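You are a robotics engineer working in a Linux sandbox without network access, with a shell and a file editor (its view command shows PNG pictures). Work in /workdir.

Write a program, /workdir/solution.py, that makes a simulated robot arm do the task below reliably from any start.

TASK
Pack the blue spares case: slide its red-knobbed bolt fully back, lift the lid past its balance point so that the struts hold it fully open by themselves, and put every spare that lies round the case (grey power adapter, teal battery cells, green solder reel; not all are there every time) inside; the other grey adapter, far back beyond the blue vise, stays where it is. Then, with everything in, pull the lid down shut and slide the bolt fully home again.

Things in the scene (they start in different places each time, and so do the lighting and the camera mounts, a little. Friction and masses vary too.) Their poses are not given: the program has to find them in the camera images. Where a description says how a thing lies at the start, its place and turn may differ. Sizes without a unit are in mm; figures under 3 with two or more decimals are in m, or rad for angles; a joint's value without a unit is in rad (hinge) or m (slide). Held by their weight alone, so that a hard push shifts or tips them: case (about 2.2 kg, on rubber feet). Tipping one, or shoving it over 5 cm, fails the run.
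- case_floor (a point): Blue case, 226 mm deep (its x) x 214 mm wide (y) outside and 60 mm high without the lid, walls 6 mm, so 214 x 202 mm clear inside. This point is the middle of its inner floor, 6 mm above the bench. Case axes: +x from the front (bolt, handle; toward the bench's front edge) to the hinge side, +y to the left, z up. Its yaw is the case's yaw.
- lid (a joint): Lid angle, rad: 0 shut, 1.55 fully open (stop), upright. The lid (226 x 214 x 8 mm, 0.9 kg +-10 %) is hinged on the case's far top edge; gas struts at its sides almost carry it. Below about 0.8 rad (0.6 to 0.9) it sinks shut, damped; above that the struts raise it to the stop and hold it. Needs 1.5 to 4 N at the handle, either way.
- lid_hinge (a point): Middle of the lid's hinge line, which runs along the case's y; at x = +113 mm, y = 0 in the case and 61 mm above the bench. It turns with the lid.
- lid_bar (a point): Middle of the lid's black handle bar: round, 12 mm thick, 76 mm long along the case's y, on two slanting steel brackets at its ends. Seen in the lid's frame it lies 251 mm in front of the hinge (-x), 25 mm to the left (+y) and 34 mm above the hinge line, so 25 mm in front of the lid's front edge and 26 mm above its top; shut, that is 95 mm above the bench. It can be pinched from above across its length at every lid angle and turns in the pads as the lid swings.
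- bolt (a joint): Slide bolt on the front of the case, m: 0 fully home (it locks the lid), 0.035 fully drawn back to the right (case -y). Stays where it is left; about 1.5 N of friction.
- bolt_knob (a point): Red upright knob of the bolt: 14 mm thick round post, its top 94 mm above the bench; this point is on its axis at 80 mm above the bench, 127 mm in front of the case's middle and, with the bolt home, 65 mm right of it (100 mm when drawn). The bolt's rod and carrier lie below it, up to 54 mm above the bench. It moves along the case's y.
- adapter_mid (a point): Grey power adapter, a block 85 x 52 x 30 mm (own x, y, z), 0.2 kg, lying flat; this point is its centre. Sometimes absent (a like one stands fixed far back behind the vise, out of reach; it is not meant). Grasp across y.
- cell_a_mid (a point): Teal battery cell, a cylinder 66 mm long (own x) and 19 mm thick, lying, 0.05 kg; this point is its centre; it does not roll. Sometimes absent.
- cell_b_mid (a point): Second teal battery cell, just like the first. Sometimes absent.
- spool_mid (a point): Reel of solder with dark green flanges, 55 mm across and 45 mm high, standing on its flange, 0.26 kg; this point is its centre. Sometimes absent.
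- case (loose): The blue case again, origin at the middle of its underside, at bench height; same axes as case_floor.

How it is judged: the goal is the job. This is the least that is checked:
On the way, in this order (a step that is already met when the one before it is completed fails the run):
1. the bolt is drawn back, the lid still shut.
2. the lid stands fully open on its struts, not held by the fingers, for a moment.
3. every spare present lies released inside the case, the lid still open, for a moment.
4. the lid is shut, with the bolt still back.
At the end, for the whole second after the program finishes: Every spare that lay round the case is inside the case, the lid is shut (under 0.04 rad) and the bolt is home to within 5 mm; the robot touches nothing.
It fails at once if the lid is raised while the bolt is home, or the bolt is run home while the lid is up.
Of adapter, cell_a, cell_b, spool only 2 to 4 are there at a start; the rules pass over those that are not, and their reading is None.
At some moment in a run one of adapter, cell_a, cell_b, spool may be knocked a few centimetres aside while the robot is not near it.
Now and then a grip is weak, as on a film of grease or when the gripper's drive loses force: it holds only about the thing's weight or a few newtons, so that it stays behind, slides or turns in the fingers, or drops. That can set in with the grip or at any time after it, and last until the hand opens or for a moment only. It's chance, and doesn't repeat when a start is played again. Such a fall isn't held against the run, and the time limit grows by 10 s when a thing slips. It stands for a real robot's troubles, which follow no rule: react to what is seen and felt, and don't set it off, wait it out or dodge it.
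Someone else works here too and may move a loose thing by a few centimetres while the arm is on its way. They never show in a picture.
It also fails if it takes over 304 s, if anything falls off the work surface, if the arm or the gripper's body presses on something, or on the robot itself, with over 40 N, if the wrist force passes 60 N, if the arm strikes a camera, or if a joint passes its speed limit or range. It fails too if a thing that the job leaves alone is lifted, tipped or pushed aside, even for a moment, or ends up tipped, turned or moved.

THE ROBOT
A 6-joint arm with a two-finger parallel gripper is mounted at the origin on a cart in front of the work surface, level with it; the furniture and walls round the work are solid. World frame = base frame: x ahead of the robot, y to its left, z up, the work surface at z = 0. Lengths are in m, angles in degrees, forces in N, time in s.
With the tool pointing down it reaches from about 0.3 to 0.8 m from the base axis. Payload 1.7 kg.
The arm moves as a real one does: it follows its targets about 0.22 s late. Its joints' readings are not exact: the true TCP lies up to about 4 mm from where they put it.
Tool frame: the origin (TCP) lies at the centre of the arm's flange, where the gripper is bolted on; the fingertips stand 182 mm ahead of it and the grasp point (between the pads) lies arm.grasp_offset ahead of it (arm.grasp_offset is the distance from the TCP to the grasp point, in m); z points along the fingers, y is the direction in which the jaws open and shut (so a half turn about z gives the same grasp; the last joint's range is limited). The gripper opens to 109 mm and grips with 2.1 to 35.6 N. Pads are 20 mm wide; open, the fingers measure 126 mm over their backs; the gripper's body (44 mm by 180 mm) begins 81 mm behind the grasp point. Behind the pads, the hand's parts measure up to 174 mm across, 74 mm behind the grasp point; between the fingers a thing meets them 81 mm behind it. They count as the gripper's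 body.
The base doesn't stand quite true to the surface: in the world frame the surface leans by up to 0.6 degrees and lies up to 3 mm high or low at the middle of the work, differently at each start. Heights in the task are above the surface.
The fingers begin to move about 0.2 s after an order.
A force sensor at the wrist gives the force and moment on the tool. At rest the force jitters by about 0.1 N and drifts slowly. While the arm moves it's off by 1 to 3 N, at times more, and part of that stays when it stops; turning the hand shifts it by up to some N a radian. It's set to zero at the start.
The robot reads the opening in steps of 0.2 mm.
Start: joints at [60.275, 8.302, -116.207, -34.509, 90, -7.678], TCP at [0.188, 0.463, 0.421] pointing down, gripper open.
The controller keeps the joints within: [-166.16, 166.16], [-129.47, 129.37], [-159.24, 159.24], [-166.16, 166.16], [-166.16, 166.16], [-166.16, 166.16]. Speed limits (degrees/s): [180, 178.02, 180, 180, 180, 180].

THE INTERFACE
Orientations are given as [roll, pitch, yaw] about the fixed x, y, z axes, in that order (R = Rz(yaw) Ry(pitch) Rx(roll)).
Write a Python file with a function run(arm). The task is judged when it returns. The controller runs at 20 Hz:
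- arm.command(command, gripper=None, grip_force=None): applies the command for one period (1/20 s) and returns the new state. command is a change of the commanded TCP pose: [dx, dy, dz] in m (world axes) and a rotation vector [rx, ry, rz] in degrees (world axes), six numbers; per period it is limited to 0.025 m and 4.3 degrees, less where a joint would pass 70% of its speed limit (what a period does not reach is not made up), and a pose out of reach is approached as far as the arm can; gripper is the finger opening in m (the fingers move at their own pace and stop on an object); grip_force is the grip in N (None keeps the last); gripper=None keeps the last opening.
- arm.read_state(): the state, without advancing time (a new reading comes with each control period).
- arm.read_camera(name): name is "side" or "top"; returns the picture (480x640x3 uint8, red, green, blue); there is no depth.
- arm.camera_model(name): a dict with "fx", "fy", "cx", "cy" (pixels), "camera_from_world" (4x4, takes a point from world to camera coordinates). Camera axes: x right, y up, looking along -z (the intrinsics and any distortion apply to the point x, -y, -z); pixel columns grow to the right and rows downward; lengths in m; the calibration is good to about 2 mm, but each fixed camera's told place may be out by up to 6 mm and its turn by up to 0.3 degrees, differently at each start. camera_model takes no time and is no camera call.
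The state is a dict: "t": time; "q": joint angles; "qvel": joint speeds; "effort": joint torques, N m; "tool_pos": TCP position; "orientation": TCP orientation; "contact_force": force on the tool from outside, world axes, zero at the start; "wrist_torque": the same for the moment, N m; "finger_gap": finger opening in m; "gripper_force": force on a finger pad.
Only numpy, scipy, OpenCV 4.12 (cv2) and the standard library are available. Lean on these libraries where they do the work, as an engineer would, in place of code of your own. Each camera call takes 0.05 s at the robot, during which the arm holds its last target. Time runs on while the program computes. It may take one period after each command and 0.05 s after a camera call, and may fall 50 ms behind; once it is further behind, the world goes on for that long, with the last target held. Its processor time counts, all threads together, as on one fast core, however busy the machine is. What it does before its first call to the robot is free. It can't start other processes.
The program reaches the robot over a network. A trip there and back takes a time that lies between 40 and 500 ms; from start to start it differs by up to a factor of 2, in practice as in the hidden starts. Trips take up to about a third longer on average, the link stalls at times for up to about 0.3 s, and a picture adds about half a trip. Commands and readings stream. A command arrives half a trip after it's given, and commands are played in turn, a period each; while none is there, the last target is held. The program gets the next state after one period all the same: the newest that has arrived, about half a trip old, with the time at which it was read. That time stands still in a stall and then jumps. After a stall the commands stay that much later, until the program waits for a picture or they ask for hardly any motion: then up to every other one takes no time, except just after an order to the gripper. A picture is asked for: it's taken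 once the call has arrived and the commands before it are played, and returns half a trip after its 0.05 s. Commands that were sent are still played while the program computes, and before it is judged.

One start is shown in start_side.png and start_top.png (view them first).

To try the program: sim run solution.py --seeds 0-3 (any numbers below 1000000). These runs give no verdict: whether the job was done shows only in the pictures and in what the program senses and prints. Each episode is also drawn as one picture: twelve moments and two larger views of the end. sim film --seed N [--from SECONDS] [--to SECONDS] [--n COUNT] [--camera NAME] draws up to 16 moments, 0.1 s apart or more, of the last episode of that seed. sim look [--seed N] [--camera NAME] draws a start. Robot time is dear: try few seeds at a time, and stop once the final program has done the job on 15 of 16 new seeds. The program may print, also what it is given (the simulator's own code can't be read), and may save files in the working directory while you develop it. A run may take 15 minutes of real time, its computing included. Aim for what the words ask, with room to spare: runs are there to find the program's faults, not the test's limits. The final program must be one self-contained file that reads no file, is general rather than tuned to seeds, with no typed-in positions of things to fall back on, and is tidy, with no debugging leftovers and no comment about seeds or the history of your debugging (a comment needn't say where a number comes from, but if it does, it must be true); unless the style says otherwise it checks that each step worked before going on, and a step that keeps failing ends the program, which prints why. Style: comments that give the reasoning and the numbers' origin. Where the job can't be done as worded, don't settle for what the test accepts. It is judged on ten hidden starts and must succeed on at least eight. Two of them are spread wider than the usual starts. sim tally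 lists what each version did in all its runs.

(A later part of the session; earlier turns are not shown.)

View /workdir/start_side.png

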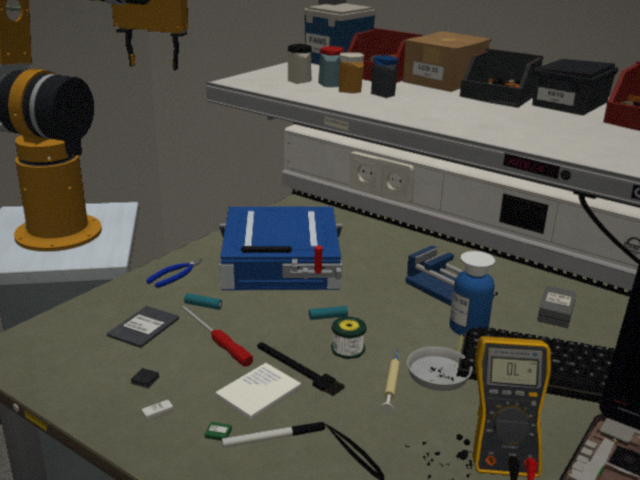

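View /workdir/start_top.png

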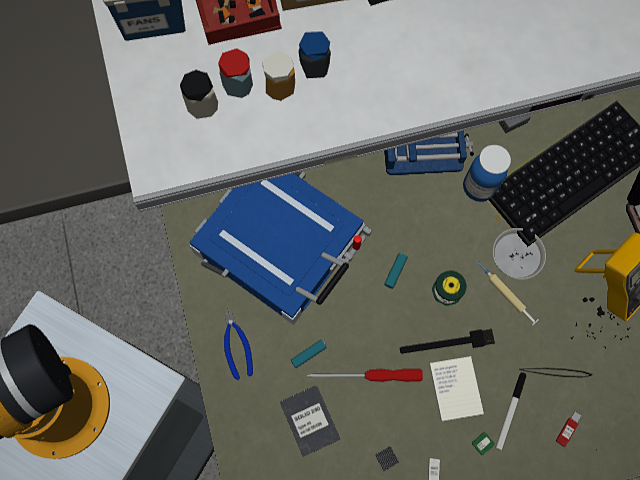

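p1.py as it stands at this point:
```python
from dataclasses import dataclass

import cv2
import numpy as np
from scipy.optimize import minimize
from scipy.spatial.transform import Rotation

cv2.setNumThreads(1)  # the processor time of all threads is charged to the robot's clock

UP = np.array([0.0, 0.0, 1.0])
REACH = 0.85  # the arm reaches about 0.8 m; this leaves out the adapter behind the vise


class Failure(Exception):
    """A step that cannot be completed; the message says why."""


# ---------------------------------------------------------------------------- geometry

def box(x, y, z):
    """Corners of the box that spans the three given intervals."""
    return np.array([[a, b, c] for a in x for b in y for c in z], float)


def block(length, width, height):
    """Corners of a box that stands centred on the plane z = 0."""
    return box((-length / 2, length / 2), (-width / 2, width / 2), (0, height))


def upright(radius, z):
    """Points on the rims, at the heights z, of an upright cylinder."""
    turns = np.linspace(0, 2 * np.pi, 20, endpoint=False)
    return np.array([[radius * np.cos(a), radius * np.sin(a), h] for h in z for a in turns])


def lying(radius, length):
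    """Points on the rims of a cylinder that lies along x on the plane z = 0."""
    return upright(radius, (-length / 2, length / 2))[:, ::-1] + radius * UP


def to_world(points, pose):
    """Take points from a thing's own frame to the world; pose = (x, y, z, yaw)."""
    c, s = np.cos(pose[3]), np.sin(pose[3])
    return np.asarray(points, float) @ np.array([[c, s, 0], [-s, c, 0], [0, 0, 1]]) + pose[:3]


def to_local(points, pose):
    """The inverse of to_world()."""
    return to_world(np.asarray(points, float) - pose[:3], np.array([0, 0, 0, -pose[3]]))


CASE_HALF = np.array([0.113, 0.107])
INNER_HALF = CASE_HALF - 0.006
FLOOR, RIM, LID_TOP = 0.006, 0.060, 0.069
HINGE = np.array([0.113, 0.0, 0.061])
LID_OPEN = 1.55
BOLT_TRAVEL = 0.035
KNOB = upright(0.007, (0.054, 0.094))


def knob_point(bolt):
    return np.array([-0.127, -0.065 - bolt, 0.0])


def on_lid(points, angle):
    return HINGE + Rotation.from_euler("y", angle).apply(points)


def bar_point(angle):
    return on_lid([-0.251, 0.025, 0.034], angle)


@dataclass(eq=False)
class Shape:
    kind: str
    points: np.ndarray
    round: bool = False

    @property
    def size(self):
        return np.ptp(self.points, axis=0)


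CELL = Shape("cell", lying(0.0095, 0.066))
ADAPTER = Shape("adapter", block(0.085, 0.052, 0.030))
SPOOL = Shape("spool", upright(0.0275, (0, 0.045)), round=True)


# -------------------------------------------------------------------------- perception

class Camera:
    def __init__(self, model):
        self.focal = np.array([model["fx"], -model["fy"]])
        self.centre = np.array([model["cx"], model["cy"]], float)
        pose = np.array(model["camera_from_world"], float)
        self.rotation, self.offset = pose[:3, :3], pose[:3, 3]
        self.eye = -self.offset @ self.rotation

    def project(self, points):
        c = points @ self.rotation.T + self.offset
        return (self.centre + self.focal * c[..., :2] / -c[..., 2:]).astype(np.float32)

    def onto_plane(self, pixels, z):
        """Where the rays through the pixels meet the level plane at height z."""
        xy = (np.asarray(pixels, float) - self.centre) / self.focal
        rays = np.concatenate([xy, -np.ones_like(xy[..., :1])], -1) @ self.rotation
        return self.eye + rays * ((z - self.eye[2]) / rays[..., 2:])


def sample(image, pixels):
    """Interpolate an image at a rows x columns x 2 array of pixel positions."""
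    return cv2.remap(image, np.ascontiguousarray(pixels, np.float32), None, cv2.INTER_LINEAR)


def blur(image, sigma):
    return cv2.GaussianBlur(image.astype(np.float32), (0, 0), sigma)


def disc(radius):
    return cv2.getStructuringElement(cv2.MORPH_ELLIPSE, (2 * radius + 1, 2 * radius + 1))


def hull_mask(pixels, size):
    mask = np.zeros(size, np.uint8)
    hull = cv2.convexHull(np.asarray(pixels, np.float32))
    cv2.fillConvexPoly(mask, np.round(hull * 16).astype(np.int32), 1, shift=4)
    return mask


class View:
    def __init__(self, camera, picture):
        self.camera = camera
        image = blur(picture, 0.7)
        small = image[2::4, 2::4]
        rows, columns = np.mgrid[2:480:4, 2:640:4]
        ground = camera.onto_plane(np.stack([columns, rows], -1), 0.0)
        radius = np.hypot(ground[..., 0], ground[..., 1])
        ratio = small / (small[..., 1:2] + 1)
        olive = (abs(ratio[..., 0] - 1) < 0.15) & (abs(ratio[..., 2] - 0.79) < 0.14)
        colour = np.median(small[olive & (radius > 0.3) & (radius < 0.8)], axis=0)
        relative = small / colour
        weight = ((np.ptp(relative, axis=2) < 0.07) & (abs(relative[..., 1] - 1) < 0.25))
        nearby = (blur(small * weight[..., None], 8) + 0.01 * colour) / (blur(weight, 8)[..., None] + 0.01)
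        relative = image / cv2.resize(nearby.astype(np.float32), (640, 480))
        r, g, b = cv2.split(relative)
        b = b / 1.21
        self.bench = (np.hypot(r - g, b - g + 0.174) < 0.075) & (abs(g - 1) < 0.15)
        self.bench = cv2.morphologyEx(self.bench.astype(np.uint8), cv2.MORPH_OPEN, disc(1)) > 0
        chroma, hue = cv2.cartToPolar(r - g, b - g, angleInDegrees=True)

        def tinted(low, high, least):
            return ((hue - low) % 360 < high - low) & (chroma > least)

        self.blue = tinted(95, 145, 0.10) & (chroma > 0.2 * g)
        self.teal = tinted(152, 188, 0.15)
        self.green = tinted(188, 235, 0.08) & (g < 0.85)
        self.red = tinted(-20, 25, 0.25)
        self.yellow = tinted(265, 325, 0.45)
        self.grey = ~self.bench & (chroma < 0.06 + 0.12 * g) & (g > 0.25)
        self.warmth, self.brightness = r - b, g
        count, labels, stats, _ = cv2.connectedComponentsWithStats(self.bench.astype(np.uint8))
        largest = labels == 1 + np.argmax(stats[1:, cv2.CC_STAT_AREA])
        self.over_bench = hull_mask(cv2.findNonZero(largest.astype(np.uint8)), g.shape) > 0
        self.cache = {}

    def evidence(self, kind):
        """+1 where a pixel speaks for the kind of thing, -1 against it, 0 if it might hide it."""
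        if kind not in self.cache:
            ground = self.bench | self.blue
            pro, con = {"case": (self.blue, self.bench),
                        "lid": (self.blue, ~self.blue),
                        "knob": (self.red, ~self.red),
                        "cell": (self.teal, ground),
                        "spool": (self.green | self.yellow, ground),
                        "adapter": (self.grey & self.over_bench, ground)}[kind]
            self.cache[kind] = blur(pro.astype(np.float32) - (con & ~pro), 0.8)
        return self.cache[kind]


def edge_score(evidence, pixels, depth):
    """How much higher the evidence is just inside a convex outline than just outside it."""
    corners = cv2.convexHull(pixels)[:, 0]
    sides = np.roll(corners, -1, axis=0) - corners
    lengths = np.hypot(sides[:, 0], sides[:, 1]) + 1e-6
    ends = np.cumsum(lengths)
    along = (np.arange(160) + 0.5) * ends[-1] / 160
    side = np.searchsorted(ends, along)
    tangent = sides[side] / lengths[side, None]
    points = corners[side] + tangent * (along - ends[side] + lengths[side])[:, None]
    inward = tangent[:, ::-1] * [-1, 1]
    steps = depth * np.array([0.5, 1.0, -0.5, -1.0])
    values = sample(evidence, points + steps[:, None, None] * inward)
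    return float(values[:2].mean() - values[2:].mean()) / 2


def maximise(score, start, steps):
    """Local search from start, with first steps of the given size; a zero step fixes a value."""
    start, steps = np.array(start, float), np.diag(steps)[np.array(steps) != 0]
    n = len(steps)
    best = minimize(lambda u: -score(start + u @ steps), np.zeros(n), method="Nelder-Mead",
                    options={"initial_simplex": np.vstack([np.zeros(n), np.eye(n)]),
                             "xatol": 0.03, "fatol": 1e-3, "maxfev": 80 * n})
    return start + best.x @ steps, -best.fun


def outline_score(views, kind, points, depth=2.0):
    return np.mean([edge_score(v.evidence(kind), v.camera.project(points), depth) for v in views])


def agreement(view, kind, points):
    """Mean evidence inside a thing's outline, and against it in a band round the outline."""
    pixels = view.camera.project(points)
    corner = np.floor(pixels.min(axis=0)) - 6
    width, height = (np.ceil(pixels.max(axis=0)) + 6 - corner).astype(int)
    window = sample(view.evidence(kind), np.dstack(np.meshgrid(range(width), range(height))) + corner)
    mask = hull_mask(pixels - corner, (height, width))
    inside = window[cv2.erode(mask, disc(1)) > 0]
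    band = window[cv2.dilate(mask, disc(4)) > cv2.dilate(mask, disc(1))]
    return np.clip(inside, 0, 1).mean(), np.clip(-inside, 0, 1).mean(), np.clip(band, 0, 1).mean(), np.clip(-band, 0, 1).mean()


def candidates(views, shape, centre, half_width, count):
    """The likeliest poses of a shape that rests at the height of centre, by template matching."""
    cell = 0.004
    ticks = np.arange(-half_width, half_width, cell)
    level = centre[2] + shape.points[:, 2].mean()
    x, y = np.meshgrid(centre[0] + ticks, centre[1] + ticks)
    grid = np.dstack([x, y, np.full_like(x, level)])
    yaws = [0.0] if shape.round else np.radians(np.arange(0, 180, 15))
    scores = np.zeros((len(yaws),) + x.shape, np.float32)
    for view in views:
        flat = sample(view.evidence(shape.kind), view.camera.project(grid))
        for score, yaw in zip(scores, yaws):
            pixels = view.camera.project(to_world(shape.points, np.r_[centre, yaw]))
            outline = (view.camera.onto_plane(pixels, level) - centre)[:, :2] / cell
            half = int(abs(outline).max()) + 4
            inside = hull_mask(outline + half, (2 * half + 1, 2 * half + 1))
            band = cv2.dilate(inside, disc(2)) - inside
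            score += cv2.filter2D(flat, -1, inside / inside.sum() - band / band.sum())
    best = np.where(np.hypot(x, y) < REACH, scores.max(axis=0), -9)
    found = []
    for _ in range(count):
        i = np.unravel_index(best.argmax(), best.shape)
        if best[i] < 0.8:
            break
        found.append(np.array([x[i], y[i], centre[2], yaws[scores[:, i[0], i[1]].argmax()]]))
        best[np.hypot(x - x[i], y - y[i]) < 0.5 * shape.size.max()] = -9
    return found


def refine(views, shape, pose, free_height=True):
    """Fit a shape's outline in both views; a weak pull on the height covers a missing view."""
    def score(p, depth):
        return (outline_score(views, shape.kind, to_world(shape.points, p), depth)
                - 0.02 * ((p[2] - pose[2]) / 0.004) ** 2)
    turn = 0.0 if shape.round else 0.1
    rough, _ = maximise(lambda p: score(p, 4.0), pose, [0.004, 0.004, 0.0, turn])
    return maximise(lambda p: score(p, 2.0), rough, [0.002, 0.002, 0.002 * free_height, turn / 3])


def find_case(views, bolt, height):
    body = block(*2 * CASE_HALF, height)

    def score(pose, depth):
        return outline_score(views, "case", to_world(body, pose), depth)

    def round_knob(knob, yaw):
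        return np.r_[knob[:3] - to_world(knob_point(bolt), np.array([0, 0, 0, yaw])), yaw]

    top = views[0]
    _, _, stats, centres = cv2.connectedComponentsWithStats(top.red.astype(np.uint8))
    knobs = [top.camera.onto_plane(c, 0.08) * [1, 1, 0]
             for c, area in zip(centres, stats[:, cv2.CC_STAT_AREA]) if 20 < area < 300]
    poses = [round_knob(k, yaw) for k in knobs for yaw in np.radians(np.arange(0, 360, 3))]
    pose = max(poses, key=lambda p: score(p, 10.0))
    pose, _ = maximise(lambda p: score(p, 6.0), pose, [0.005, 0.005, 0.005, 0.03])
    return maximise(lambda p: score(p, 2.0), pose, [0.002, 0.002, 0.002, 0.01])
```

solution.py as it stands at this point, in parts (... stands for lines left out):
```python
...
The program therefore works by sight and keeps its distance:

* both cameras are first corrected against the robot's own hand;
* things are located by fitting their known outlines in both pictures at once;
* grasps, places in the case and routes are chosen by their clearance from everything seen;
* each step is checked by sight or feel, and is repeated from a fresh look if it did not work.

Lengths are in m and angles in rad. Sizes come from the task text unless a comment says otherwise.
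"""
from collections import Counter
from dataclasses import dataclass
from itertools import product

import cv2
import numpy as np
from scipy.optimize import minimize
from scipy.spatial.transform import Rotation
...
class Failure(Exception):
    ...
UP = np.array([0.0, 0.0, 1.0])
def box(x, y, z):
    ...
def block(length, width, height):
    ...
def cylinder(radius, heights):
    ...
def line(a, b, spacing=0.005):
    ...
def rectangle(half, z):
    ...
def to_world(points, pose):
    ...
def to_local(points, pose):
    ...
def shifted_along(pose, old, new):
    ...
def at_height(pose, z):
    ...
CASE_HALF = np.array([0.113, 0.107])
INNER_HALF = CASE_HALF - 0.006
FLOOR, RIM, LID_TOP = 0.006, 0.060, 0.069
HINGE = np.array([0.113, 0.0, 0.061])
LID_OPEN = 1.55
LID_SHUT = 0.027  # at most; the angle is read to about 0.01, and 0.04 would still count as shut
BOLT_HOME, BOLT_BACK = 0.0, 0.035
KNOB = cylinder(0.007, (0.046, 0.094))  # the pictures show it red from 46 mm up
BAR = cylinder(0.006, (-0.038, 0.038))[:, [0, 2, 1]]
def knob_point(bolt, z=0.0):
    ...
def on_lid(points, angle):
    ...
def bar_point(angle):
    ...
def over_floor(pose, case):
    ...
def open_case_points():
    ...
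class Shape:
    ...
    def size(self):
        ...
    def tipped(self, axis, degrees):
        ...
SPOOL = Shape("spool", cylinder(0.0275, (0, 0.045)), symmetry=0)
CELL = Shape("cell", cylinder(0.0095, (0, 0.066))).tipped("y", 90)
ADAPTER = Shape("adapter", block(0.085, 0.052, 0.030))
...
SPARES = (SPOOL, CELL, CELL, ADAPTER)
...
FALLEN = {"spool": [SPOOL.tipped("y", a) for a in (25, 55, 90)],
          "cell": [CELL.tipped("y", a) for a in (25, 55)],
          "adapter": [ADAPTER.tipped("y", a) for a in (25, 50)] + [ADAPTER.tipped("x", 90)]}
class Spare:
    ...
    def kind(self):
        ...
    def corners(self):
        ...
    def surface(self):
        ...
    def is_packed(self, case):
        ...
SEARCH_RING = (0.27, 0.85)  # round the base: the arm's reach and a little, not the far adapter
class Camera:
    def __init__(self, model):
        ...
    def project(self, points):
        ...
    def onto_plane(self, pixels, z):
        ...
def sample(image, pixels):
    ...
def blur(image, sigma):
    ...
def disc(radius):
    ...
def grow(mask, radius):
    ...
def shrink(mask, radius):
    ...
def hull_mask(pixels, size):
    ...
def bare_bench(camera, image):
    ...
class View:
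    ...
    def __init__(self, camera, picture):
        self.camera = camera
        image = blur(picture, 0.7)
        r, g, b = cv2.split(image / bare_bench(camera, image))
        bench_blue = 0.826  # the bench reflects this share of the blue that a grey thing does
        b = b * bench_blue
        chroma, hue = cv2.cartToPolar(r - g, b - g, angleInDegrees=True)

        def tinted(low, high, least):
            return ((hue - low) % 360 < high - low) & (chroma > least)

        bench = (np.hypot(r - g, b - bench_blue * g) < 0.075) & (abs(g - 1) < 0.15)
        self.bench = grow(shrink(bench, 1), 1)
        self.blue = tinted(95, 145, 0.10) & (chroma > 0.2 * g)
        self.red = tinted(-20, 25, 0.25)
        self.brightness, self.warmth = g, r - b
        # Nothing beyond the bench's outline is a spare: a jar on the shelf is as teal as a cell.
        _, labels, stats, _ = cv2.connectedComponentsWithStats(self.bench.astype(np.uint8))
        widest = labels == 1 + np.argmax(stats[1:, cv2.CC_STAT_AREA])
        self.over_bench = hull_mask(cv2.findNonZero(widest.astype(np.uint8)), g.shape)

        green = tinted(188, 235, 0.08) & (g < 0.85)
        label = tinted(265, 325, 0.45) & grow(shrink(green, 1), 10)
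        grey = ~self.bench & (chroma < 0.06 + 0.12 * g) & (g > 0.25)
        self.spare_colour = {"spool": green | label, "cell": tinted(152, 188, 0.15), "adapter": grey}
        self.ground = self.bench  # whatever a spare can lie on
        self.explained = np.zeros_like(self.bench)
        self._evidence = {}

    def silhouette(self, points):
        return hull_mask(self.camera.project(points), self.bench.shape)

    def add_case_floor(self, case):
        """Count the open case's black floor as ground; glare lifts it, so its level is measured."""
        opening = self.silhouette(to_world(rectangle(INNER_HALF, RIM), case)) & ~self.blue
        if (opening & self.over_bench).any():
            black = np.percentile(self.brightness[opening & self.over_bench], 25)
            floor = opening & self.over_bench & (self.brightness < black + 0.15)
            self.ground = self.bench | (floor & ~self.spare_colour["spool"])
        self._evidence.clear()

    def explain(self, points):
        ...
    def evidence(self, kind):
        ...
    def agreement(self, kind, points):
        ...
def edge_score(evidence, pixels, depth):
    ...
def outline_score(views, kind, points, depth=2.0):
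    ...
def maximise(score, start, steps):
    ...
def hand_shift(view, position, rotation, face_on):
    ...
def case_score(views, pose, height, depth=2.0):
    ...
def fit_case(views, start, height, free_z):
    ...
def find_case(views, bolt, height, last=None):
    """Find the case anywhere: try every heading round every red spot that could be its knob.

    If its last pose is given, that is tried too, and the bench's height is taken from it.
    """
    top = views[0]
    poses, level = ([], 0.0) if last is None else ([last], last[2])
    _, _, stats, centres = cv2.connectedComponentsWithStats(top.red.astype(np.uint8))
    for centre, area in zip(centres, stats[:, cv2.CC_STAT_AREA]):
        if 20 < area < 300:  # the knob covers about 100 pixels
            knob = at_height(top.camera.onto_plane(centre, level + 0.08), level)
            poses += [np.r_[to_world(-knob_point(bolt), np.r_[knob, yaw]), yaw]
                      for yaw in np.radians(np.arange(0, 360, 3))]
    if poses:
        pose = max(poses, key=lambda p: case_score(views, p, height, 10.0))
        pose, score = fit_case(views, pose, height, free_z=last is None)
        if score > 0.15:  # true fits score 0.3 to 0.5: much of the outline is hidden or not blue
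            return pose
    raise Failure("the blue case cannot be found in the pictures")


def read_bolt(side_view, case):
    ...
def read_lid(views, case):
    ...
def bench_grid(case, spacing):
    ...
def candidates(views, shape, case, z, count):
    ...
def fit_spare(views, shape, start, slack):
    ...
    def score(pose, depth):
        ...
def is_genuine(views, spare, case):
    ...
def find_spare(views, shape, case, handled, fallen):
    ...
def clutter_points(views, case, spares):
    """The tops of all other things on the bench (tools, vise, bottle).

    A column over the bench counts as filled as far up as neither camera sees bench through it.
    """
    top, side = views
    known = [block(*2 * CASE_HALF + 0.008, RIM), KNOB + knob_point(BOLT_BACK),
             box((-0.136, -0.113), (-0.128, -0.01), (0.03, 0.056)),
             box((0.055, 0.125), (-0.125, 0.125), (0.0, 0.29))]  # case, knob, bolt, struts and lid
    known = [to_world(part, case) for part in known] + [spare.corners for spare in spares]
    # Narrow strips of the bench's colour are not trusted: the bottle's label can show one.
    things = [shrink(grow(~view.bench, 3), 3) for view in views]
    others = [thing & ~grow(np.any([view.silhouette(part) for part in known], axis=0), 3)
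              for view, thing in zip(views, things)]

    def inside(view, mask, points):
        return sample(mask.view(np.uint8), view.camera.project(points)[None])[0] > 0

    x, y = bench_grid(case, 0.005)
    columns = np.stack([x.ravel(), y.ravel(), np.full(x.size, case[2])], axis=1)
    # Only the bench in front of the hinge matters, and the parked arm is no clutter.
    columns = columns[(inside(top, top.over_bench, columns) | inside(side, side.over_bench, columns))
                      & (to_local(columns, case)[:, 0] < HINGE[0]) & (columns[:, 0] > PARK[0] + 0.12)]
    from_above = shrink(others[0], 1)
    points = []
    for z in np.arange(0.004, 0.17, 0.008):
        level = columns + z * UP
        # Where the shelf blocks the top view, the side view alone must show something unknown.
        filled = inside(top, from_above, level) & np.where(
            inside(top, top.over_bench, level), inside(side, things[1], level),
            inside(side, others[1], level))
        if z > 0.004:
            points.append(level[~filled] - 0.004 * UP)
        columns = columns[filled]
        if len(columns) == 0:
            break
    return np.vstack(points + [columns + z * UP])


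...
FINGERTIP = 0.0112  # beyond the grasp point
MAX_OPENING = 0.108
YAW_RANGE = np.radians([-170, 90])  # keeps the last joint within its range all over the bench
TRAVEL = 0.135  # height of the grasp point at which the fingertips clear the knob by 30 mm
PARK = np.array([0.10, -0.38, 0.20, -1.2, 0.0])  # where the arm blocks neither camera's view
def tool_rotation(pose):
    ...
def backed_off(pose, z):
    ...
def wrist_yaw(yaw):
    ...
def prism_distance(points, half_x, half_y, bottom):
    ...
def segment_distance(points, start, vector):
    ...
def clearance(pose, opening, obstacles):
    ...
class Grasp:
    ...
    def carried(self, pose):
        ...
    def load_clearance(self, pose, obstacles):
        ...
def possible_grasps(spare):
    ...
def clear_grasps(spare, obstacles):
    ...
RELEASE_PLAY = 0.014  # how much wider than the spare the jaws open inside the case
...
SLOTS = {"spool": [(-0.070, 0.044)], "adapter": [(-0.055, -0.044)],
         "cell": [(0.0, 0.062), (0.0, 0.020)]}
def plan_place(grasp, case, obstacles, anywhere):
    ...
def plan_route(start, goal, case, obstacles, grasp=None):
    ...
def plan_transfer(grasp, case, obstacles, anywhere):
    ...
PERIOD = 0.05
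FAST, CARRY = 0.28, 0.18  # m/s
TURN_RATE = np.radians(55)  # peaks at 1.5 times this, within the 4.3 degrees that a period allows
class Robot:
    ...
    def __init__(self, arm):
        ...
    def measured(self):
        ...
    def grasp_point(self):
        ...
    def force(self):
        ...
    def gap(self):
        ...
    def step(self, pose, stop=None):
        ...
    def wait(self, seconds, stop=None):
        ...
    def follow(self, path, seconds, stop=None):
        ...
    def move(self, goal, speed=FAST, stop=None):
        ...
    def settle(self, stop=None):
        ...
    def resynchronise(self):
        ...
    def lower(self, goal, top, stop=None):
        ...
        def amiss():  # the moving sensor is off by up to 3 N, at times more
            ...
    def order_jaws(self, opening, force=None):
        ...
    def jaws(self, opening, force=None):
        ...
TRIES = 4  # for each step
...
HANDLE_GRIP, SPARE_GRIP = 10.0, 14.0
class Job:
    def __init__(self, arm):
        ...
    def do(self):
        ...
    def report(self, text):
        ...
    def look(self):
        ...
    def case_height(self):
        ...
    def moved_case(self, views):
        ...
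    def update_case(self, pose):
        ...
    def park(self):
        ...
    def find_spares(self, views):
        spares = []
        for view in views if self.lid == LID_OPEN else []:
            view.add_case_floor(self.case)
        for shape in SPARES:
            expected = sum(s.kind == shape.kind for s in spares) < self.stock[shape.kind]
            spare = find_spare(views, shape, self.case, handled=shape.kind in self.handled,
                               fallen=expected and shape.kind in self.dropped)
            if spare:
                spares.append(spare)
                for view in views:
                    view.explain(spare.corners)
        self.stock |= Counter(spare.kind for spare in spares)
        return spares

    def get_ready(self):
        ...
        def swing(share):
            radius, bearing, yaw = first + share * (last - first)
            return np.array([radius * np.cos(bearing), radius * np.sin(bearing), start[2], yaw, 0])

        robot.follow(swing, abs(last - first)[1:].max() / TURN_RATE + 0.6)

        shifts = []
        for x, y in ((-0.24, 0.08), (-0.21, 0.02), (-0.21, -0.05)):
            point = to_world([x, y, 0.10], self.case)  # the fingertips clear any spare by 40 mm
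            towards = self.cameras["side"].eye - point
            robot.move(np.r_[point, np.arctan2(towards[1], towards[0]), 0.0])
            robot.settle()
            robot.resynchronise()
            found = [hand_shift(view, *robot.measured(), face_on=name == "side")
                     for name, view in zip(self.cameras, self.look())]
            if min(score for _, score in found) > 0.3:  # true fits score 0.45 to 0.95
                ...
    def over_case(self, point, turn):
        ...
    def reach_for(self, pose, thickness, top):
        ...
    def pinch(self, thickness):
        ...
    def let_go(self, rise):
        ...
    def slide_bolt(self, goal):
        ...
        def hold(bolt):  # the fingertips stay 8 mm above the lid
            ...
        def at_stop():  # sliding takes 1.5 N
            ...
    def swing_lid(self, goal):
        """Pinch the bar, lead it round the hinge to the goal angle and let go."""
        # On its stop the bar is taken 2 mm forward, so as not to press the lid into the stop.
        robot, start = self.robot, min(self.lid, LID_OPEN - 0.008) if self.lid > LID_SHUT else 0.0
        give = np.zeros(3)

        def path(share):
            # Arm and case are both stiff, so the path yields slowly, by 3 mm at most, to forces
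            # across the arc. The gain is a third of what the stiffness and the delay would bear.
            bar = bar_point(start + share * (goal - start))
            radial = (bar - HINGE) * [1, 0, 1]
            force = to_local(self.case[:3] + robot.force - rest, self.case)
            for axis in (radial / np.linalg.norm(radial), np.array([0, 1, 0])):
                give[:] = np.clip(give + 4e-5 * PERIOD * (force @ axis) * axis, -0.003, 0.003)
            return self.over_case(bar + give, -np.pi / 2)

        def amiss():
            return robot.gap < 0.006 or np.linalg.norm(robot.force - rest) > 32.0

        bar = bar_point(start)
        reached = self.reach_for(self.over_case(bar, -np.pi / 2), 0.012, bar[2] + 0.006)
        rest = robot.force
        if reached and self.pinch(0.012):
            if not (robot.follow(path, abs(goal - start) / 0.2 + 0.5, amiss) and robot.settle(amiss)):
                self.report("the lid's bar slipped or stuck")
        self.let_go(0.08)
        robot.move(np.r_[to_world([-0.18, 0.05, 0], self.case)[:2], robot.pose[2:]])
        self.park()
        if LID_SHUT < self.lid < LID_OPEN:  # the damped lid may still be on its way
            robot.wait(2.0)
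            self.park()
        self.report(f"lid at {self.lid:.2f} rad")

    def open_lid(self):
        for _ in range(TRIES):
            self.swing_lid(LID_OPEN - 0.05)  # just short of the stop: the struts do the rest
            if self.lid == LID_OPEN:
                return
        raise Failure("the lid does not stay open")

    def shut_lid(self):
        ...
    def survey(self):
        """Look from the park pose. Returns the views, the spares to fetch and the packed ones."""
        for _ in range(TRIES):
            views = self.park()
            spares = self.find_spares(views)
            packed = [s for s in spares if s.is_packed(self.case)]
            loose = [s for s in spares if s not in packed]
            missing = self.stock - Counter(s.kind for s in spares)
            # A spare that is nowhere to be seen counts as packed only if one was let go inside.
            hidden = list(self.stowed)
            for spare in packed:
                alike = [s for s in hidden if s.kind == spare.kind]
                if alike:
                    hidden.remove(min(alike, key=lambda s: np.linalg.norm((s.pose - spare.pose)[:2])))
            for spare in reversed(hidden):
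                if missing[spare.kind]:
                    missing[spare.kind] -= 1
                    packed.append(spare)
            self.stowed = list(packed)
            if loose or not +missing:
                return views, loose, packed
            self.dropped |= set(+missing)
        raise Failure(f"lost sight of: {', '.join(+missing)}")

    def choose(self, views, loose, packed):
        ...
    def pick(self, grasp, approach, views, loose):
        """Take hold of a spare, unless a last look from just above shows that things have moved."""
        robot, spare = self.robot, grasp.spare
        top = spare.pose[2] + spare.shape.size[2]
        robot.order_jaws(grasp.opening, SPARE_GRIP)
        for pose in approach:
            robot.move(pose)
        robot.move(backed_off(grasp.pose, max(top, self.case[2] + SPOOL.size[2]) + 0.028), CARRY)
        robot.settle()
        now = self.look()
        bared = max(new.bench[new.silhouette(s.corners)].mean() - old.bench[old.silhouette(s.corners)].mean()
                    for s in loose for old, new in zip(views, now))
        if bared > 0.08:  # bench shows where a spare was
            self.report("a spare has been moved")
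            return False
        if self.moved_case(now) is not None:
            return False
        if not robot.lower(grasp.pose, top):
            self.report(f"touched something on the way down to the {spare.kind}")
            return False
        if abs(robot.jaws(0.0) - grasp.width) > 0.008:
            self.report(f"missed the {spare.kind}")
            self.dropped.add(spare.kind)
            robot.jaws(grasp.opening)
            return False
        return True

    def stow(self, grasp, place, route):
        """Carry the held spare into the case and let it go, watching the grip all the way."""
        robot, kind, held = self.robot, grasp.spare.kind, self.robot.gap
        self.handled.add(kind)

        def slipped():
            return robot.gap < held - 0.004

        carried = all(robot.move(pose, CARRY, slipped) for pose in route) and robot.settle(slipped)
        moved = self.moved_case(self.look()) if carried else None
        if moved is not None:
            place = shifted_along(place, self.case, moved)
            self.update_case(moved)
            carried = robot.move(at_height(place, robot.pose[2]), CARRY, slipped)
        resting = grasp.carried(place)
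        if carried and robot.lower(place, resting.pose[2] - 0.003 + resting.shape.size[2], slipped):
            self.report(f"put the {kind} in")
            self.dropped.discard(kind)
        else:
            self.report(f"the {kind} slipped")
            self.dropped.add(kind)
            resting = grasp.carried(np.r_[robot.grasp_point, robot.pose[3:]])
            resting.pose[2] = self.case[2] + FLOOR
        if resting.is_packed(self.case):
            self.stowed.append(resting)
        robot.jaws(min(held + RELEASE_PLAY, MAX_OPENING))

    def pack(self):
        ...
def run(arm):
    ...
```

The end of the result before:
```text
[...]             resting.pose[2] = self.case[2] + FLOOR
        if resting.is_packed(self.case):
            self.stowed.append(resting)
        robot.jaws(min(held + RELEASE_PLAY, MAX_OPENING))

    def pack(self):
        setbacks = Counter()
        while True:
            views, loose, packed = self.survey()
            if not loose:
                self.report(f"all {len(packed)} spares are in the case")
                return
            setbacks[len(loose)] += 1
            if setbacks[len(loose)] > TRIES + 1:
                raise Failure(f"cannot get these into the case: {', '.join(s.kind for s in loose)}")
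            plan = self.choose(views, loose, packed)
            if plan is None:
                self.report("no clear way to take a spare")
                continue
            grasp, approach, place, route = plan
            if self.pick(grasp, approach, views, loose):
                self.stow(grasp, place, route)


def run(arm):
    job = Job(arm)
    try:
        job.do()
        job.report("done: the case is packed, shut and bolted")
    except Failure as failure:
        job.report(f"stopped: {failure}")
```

```bash
cd /workdir; python3 - <<'E'
s=open('solution.py').read()
def rep(a,b):
    global s
    assert s.count(a)==1,a
    s=s.replace(a,b)
rep('''
Lengths are in m and angles in rad.''','''
The shelf over the case hangs lower (0.285 to 0.32 m) than the open lid's bar (0.313 m). Probed
with a fingertip it is not solid, so it is treated only as something that blocks the view: the
bar and the arm pass through it. With a real shelf there, this lid could not be opened fully.

Lengths are in m and angles in rad.''')
rep("        if resting.is_packed(self.case):\n            self.stowed","        if over_floor(resting.pose, self.case):\n            self.stowed")
rep('''        self.spare_colour = {"spool": green | label, "cell": tinted(152, 188, 0.15), "adapter": grey}
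''','''        teal = tinted(152, 188, 0.15)
        self.spare_colour = {"spool": green | label, "cell": teal, "adapter": grey}
''')
rep('''    columns = columns[(inside(top, top.over_bench, columns) | inside(side, side.over_bench, columns))
                      & (to_local(columns, case)[:, 0] < HINGE[0]) & (columns[:, 0] > PARK[0] + 0.12)]
''','''    on_bench = inside(top, top.over_bench, columns) | inside(side, side.over_bench, columns)
    in_front = to_local(columns, case)[:, 0] < HINGE[0]
    columns = columns[on_bench & in_front & (columns[:, 0] > PARK[0] + 0.12)]
''')
rep('''            if not (robot.follow(path, abs(goal - start) / 0.2 + 0.5, amiss) and robot.settle(amiss)):
''','''            seconds = abs(goal - start) / 0.2 + 0.5  # the bar moves at about 50 mm/s
            if not (robot.follow(path, seconds, amiss) and robot.settle(amiss)):
''')
rep('''                    hidden.remove(min(alike, key=lambda s: np.linalg.norm((s.pose - spare.pose)[:2])))
''','''                    hidden.remove(min(alike, key=lambda s: np.hypot(*(s.pose - spare.pose)[:2])))
''')
rep('''        bared = max(new.bench[new.silhouette(s.corners)].mean() - old.bench[old.silhouette(s.corners)].mean()
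                    for s in loose for old, new in zip(views, now))
''','''        bared = max(new.bench_share(s.corners) - old.bench_share(s.corners)
                    for s in loose for old, new in zip(views, now))
''')
rep('''    def add_case_floor(''','''    def bench_share(self, points):
        return self.bench[self.silhouette(points)].mean()

    def add_case_floor(''')
rep('''        # On its stop the bar is taken 2 mm forward, so as not to press the lid into the stop.
        robot, start = self.robot, min(self.lid, LID_OPEN - 0.008) if self.lid > LID_SHUT else 0.0
        give = np.zeros(3)
''','''        robot, give = self.robot, np.zeros(3)
        # On its stop the bar is taken 2 mm forward, so as not to press the lid into the stop.
        start = min(self.lid, LID_OPEN - 0.008) if self.lid > LID_SHUT else 0.0
''')
rep('''        for view in views if self.lid == LID_OPEN else []:
            view.add_case_floor(self.case)
''','''        if self.lid == LID_OPEN:
            for view in views:
                view.add_case_floor(self.case)
''')
rep("# true fits score 0.3 to 0.5: much of the outline is hidden or not blue","# true fits score about 0.3 to 0.5: much is hidden or not blue")
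rep("# true fits score 0.45 to 0.95","# true fits score about 0.45 to 0.95")
open('solution.py','w').write(s)
E
awk 'length>100{print FNR": "$0}' solution.py; grep -E '^\s*(def|class) ' solution.py | sort | uniq -d; sed -n '395,760p' solution.py
```

```text
730:                 clearance(at_height(pose, pose[2] + rise), grasp.width + RELEASE_PLAY, near) > margin
    def __init__(self, arm):
    for depths in ((6.0, 2.0), (14.0, 6.0, 2.0)):
        pose = start
        for depth in depths:
            pose, score = maximise(lambda p: case_score(views, p, height, depth), pose,
                                   depth * np.array([0.001, 0.001, 0.001 * free_z, 0.005]))
        fits.append((pose, score))
    return max(fits, key=lambda fit: fit[1])


def find_case(views, bolt, height, last=None):
    """Find the case anywhere: try every heading round every red spot that could be its knob.

    If its last pose is given, that is tried too, and the bench's height is taken from it.
    """
    top = views[0]
    poses, level = ([], 0.0) if last is None else ([last], last[2])
    _, _, stats, centres = cv2.connectedComponentsWithStats(top.red.astype(np.uint8))
    for centre, area in zip(centres, stats[:, cv2.CC_STAT_AREA]):
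        if 20 < area < 300:  # the knob covers about 100 pixels
            knob = at_height(top.camera.onto_plane(centre, level + 0.08), level)
            poses += [np.r_[to_world(-knob_point(bolt), np.r_[knob, yaw]), yaw]
                      for yaw in np.radians(np.arange(0, 360, 3))]
    if poses:
        pose = max(poses, key=lambda p: case_score(views, p, height, 10.0))
        pose, score = fit_case(views, pose, height, free_z=last is None)
        if score > 0.15:  # true fits score about 0.3 to 0.5: much is hidden or not blue
            return pose
    raise Failure("the blue case cannot be found in the pictures")


def read_bolt(side_view, case):
    """The bolt's position, from where the side camera sees the knob."""
    values = np.arange(BOLT_HOME - 0.005, BOLT_BACK + 0.005, 0.0005)
    scores = [outline_score([side_view], "knob", to_world(KNOB + knob_point(v), case))
              for v in values]
    if max(scores) < 0.25:
        raise Failure("the bolt's knob cannot be seen")
    return values[np.argmax(scores)]


def read_lid(views, case):
    """The lid's angle at rest: on its stop if it stands up, else from where the bar is seen."""
    side = views[1]
    panel = on_lid(box((-0.12, -0.04), (-0.08, 0.08), [0]), LID_OPEN)  # the part below the shelf
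    if side.blue[side.silhouette(to_world(panel, case))].mean() > 0.8:
        return LID_OPEN
    return max(np.arange(-0.02, 0.95, 0.005),
               key=lambda a: outline_score(views, "bar", to_world(BAR + bar_point(a), case)))


def bench_grid(case, spacing):
    """x and y of a grid over the part of the bench that surrounds the case."""
    centre = to_world([-0.12, 0, 0], case)
    ticks = np.arange(-0.40, 0.40, spacing)
    return np.meshgrid(centre[0] + ticks, centre[1] + ticks)


def candidates(views, shape, case, z, count):
    """The likeliest poses of a shape resting at height z, by template matching seen from above."""
    spacing = 0.004
    x, y = bench_grid(case, spacing)
    middle = np.array([x.mean(), y.mean(), z])
    level = z + shape.size[2] / 2
    yaws = np.radians(np.arange(0, max(shape.symmetry, 1), 15))
    scores = np.zeros((len(yaws),) + x.shape, np.float32)
    for view in views:
        camera = view.camera
        flat = sample(view.evidence(shape.kind), camera.project(np.dstack([x, y, 0 * x + level])))
        flat = np.maximum(flat, 0.3 * flat)  # or any thing of the right size would stand out
        for score, yaw in zip(scores, yaws):
            pixels = camera.project(to_world(shape.points, np.r_[middle, yaw]))
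            outline = (camera.onto_plane(pixels, level) - middle)[:, :2] / spacing
            half = int(abs(outline).max()) + 4
            inside = hull_mask(outline + half, (2 * half + 1, 2 * half + 1))
            band = grow(inside, 2) & ~inside
            score += cv2.filter2D(flat, -1, inside / inside.sum() - band / band.sum())
    reach = np.hypot(x, y)
    best = scores.max(axis=0) * (reach > SEARCH_RING[0]) * (reach < SEARCH_RING[1])
    for _ in range(count):
        i = np.unravel_index(best.argmax(), best.shape)
        if best[i] < 0.3:
            return
        yield np.array([x[i], y[i], z, yaws[scores[:, i[0], i[1]].argmax()]])
        best[np.hypot(x - x[i], y - y[i]) < 0.6 * shape.size.max()] = 0


def fit_spare(views, shape, start, slack):
    """Fit an outline in both views. A pull towards the starting height, loose by about slack,
    stands in for the second view where that is blocked."""
    def score(pose, depth):
        return (outline_score(views, shape.kind, to_world(shape.points, pose), depth)
                - 0.02 * ((pose[2] - start[2]) / slack) ** 2)

    pose = start
    for depth in (4.0, 2.0):
        steps = depth * np.array([0.001, 0.001, slack / 4, 0.02 * (shape.symmetry > 0)])
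        pose, value = maximise(lambda p: score(p, depth), pose, steps)
    return Spare(shape, pose), value


def is_genuine(views, spare, case):
    """Whether a fitted outline really is that spare: no view shows ground where it should be,
    and enough of it is seen. The limits lie between true and false fits in sample pictures."""
    pro, con, band_pro, band_con = np.transpose([v.agreement(spare.kind, spare.corners)
                                                 for v in views])
    if band_con.max() < 0.25:  # it would not be lying on anything
        return False
    if spare.kind == "cell":
        return con.max() < 0.3 and pro.sum() > 0.55
    if spare.kind == "spool":  # from the side only its flanges, a third of it, are green
        return con.max() < 0.3 and pro.sum() > 0.2
    if over_floor(spare.pose, case):  # the case holds nothing else that is grey
        return con[0] < 0.15 and con[1] < 0.4 and pro.sum() > 0.7
    # The bench does. The drive, the note pad and the dish are all wider than the adapter, and
    # darker (0.6) or brighter (over 1.3) than its top, which is 0.95 times as bright as the bench.
    best = 0 if pro[0] > 0.75 else 1  # the top view, unless something is in its way
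    ends = to_world(box((-0.37, 0.37), (-0.2, 0, 0.2), [0.95]) * spare.shape.size, spare.pose)
    shade = np.median(sample(views[best].brightness, views[best].camera.project(ends)[None]))
    darkest = 0.78 if spare.shape is ADAPTER else 0.0  # a tipped one may show a shaded face
    return (con.max() < 0.12 and band_pro[0] < 0.25 and pro[best] > 0.75 and band_con[best] > 0.4
            and darkest < shade < 1.1)


def find_spare(views, shape, case, handled, fallen):
    """The best match for one spare, or None.

    Only one that the robot has handled can be inside the case. One that has fallen may lie in any
    attitude, and on the rim or on another thing.
    """
    shapes = [shape] + (FALLEN[shape.kind] if fallen else [])
    fits = []
    for attitude, lift in product(shapes, (0.0, 0.025, 0.055) if fallen else (0.0,)):
        for pose in candidates(views, attitude, case, case[2] + lift, 2 if fallen else 4):
            if over_floor(pose, case):
                if not handled:
                    continue
                pose[2] += FLOOR
            spare, score = fit_spare(views, attitude, pose, 0.012 if lift else 0.004)
            # A tipped outline is fatter, and can outscore the true, flat one by 0.1.
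            if is_genuine(views, spare, case):
                fits.append((score - 0.12 * (attitude is not shape) - 0.02 * (lift > 0), spare))
    return max(fits, key=lambda fit: fit[0])[1] if fits else None


def clutter_points(views, case, spares):
    """The tops of all other things on the bench (tools, vise, bottle).

    A column over the bench counts as filled as far up as neither camera sees bench through it.
    """
    top, side = views
    known = [block(*2 * CASE_HALF + 0.008, RIM), KNOB + knob_point(BOLT_BACK),
             box((-0.136, -0.113), (-0.128, -0.01), (0.03, 0.056)),
             box((0.055, 0.125), (-0.125, 0.125), (0.0, 0.29))]  # case, knob, bolt, struts and lid
    known = [to_world(part, case) for part in known] + [spare.corners for spare in spares]
    # Narrow strips of the bench's colour are not trusted: the bottle's label can show one.
    things = [shrink(grow(~view.bench, 3), 3) for view in views]
    others = [thing & ~grow(np.any([view.silhouette(part) for part in known], axis=0), 3)
              for view, thing in zip(views, things)]

    def inside(view, mask, points):
        return sample(mask.view(np.uint8), view.camera.project(points)[None])[0] > 0

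    x, y = bench_grid(case, 0.005)
    columns = np.stack([x.ravel(), y.ravel(), np.full(x.size, case[2])], axis=1)
    # Only the bench in front of the hinge matters, and the parked arm is no clutter.
    on_bench = inside(top, top.over_bench, columns) | inside(side, side.over_bench, columns)
    in_front = to_local(columns, case)[:, 0] < HINGE[0]
    columns = columns[on_bench & in_front & (columns[:, 0] > PARK[0] + 0.12)]
    from_above = shrink(others[0], 1)
    points = []
    for z in np.arange(0.004, 0.17, 0.008):
        level = columns + z * UP
        # Where the shelf blocks the top view, the side view alone must show something unknown.
        filled = inside(top, from_above, level) & np.where(
            inside(top, top.over_bench, level), inside(side, things[1], level),
            inside(side, others[1], level))
        if z > 0.004:
            points.append(level[~filled] - 0.004 * UP)
        columns = columns[filled]
        if len(columns) == 0:
            break
    return np.vstack(points + [columns + z * UP])


# ============================================================================ planning
# A hand pose is (x, y, z, yaw, tilt): the grasp point, the heading of the tool's x axis (the jaws
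# move square to it) and a lean about the jaws' axis, zero with the fingers pointing straight down.

FINGERTIP = 0.0112  # beyond the grasp point
MAX_OPENING = 0.108
YAW_RANGE = np.radians([-170, 90])  # keeps the last joint within its range all over the bench
TRAVEL = 0.135  # height of the grasp point at which the fingertips clear the knob by 30 mm
PARK = np.array([0.10, -0.38, 0.20, -1.2, 0.0])  # where the arm blocks neither camera's view


def tool_rotation(pose):
    return Rotation.from_euler("xyz", [np.pi, pose[4], pose[3]])


def backed_off(pose, z):
    """The hand pose, drawn back along the fingers up to height z."""
    along = tool_rotation(pose).as_matrix()[:, 2]
    return np.r_[pose[:3] + along * (z - pose[2]) / along[2], pose[3:]]


def wrist_yaw(yaw):
    """The same heading as an angle within YAW_RANGE, or None if the wrist cannot turn to it."""
    yaw = (yaw - YAW_RANGE[0]) % (2 * np.pi) + YAW_RANGE[0]
    return yaw if yaw <= YAW_RANGE[1] else None


def prism_distance(points, half_x, half_y, bottom):
    """Least distance of points from a box that is open upwards; negative if one lies in it."""
    d = np.stack([abs(points[:, 0]) - half_x, abs(points[:, 1]) - half_y, bottom - points[:, 2]])
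    return (np.linalg.norm(np.maximum(d, 0), axis=0) + np.minimum(d.max(axis=0), 0)).min()


def segment_distance(points, start, vector):
    share = np.clip((points - start) @ vector / (vector @ vector), 0, 1)
    return np.linalg.norm(points - start - share[:, None] * vector, axis=1).min()


def clearance(pose, opening, obstacles):
    """The room that the robot has in a pose, and on the way into it along the fingers.

    The wrist link counts too: it lies level, no higher than the open lid's edge, and the wrist
    sensor would not feel it touch. Its distances are halved, so that it keeps twice the margin.
    Link lengths are fitted to logged joint angles; thicknesses are read from the pictures.
    """
    axes = tool_rotation(pose).as_matrix() * [1, 1, -1]
    points = (obstacles - pose[:3]) @ axes
    hand = min(prism_distance(points, 0.010, opening / 2 + 0.009, -FINGERTIP),  # fingertips
               prism_distance(points, 0.011, opening / 2 + 0.014, 0.015),  # fingers' shanks
               prism_distance(points, 0.022, opening / 2 + 0.033, 0.074),  # their carriages
               prism_distance(points, 0.022, 0.090, 0.081))  # body
    wrist = pose[:3] + 0.216 * axes[:, 2]
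    heading = np.arctan2(wrist[1], wrist[0]) - np.arcsin(0.0668 / max(np.hypot(*wrist[:2]), 0.1))
    out = np.array([np.cos(heading), np.sin(heading), 0.0])
    right = np.cross(out, UP)
    link = np.cross(axes[:, 2], right)  # square to the fingers, in the arm's upright plane
    link /= np.linalg.norm(link)
    joint = wrist - 0.204 * link
    if not 0.16 < np.hypot(joint @ out, joint[2] - 0.229) < 0.63:  # the elbow's range, with margin
        return -1.0
    arm = min(segment_distance(obstacles, wrist, -0.21 * link) - 0.034,
              segment_distance(obstacles, joint + 0.04 * right, 0.06 * right) - 0.048)  # its motor
    return min(hand, arm / 2)


@dataclass(eq=False)
class Grasp:
    spare: Spare
    pose: np.ndarray
    width: float
    opening: float
    room: float = 0.0
    cost: float = 0.0

    def carried(self, pose):
        """The spare as it is held with the hand in another pose of the same tilt."""
        offset = to_local(self.spare.pose[:3], self.pose)
        yaw = self.spare.pose[3] + pose[3] - self.pose[3]
        return Spare(self.spare.shape, np.r_[to_world(offset, pose), yaw])

    def load_clearance(self, pose, obstacles):
        shape, points = self.spare.shape, to_local(obstacles, self.carried(pose).pose)
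        if shape.symmetry == 0:  # round: only the distance from its axis counts
            points[:, 0], points[:, 1] = np.hypot(points[:, 0], points[:, 1]), 0.0
        return prism_distance(points, *shape.size[:2] / 2, 0.0)


def possible_grasps(spare):
    """All grasps of a spare, each with a cost, in m of clearance, for being less than plain."""
    shape = spare.shape
    length, width, height = shape.size
    # (turn of the jaws, width between them, shift from the spare's middle, cost)
    if shape.symmetry == 0:
        holds = [(turn, width, (0, 0), 0.0) for turn in np.radians(np.arange(0, 180, 15))]
    else:
        holds = [(0.0, width, (share * length, 0), 0.008 * abs(share))
                 for share in (0, -0.2, 0.2, -0.35, 0.35)]
        if shape.symmetry == 180:  # end to end, for when something lies close alongside
            holds += [(np.pi / 2, length, (0, share * width), 0.003 + 0.008 * abs(share))
                      for share in (0, -0.3, 0.3)]
    for (turn, span, shift, cost), flip, tilt, play in product(
            holds, (0, np.pi), np.radians([0, -12, 12, -24, 24]), (0.012, 0.007, 0.004)):
        yaw = wrist_yaw(spare.pose[3] + turn + flip)
        if yaw is None:
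            continue
        # The pads reach past the spare's middle, but their lowest corner stays 4.5 mm above the
        # bench, twice the largest error in height found when checking the cameras by touch.
        lowest = 0.0045 + FINGERTIP * np.cos(tilt) + 0.010 * abs(np.sin(tilt))
        centre = to_world([*shift, height / 2], spare.pose)
        pose = backed_off(np.r_[centre, yaw, tilt], spare.pose[2] + max(lowest, height / 2 + 0.004))
        yield Grasp(spare, pose, span, min(span + 2 * play, MAX_OPENING),
                    cost=cost + 0.006 * abs(tilt) + 0.0003 * abs(yaw - PARK[3]))


def clear_grasps(spare, obstacles):
    """The grasps of a spare that touch nothing else."""
    near = obstacles[np.linalg.norm(obstacles[:, :2] - spare.pose[:2], axis=1) < 0.32]
    grasps = list(possible_grasps(spare))
    for grasp in grasps:  # more than 10 mm of room is of no further use
        grasp.room = min(clearance(grasp.pose, grasp.opening, near),
                         (grasp.opening - grasp.width) / 2, 0.010)
    return [grasp for grasp in grasps if grasp.room > 0.0015]


RELEASE_PLAY = 0.014  # how much wider than the spare the jaws open inside the case
# Where each kind goes, in the case's x and y, lengthwise along x. The layout leaves room for the
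# fingers beside each spare and shuns the back right, where the wrist link would meet the lid.
SLOTS = {"spool": [(-0.070, 0.044)], "adapter": [(-0.055, -0.044)],
         "cell": [(0.0, 0.062), (0.0, 0.020)]}


def plan_place(grasp, case, obstacles, anywhere):
    """A hand pose that holds the spare 3 mm over a free spot of the case's floor, or None.

    The spot is the spare's own slot or, if anywhere is set, the free spot nearest to that.
    """
    spare = grasp.spare
    near = obstacles[np.linalg.norm(obstacles[:, :2] - case[:2], axis=1) < 0.22]
    spots = SLOTS[spare.kind]
    if anywhere:
        spots = sorted(product(np.arange(-0.072, 0.073, 0.012), repeat=2),
                       key=lambda spot: np.linalg.norm(np.subtract(spot, SLOTS[spare.kind][0])))
    hold = to_local(grasp.pose[:3], spare.pose)
    twist = grasp.pose[3] - spare.pose[3]
    turns = np.radians([0, 180, 90, 270] if anywhere else [0, 180])
    yaws = [wrist_yaw(case[3] + turn + twist * (spare.shape.symmetry > 0)) for turn in turns]
    margin = 0.004 if anywhere else 0.0055
    for spot, yaw in product(spots, [yaw for yaw in yaws if yaw is not None]):
        rest = np.r_[to_world([*spot, FLOOR + 0.003], case), yaw - twist]
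        pose = np.r_[to_world(hold, rest), yaw, grasp.pose[4]]
        if grasp.load_clearance(pose, near) > margin and all(
                clearance(at_height(pose, pose[2] + rise), grasp.width + RELEASE_PLAY, near) > margin
                for rise in (0.0, 0.025, 0.05, 0.08)):
            return pose
    return None


def plan_route(start, goal, case, obstacles, grasp=None):
    """Waypoints from one raised pose to another: straight, or else by way of the case's front."""
    middle = (start + goal) / 2
    detours = [[np.r_[to_world([x, 0, 0], case)[:2], middle[2:]]] for x in (-0.10, -0.20)]
    tall = obstacles[obstacles[:, 2] > case[2] + 0.035]
    for via in [[]] + detours:
        stops = [start] + via + [goal]
        poses = [p for a, b in zip(stops, stops[1:]) for p in np.linspace(a, b, 12)]
        opening = grasp.width if grasp else MAX_OPENING
        room = [clearance(p, opening, tall) for p in poses]
        if min(room) >= min(0.012, room[0], room[-1]) - 0.002 and min(room) > 0 and (
                grasp is None or min(grasp.load_clearance(p, tall) for p in poses) > 0.015):
            return stops[1:]
    return None


def plan_transfer(grasp, case, obstacles, anywhere):
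    """The place in the case and the waypoints that carry a spare over it, or None.

    The lowest clear route is taken: a spare that slips then falls less far.
    """
    place = plan_place(grasp, case, obstacles, anywhere)
    if place is None:
        return None
    hang = grasp.pose[2] - grasp.spare.pose[2]
```

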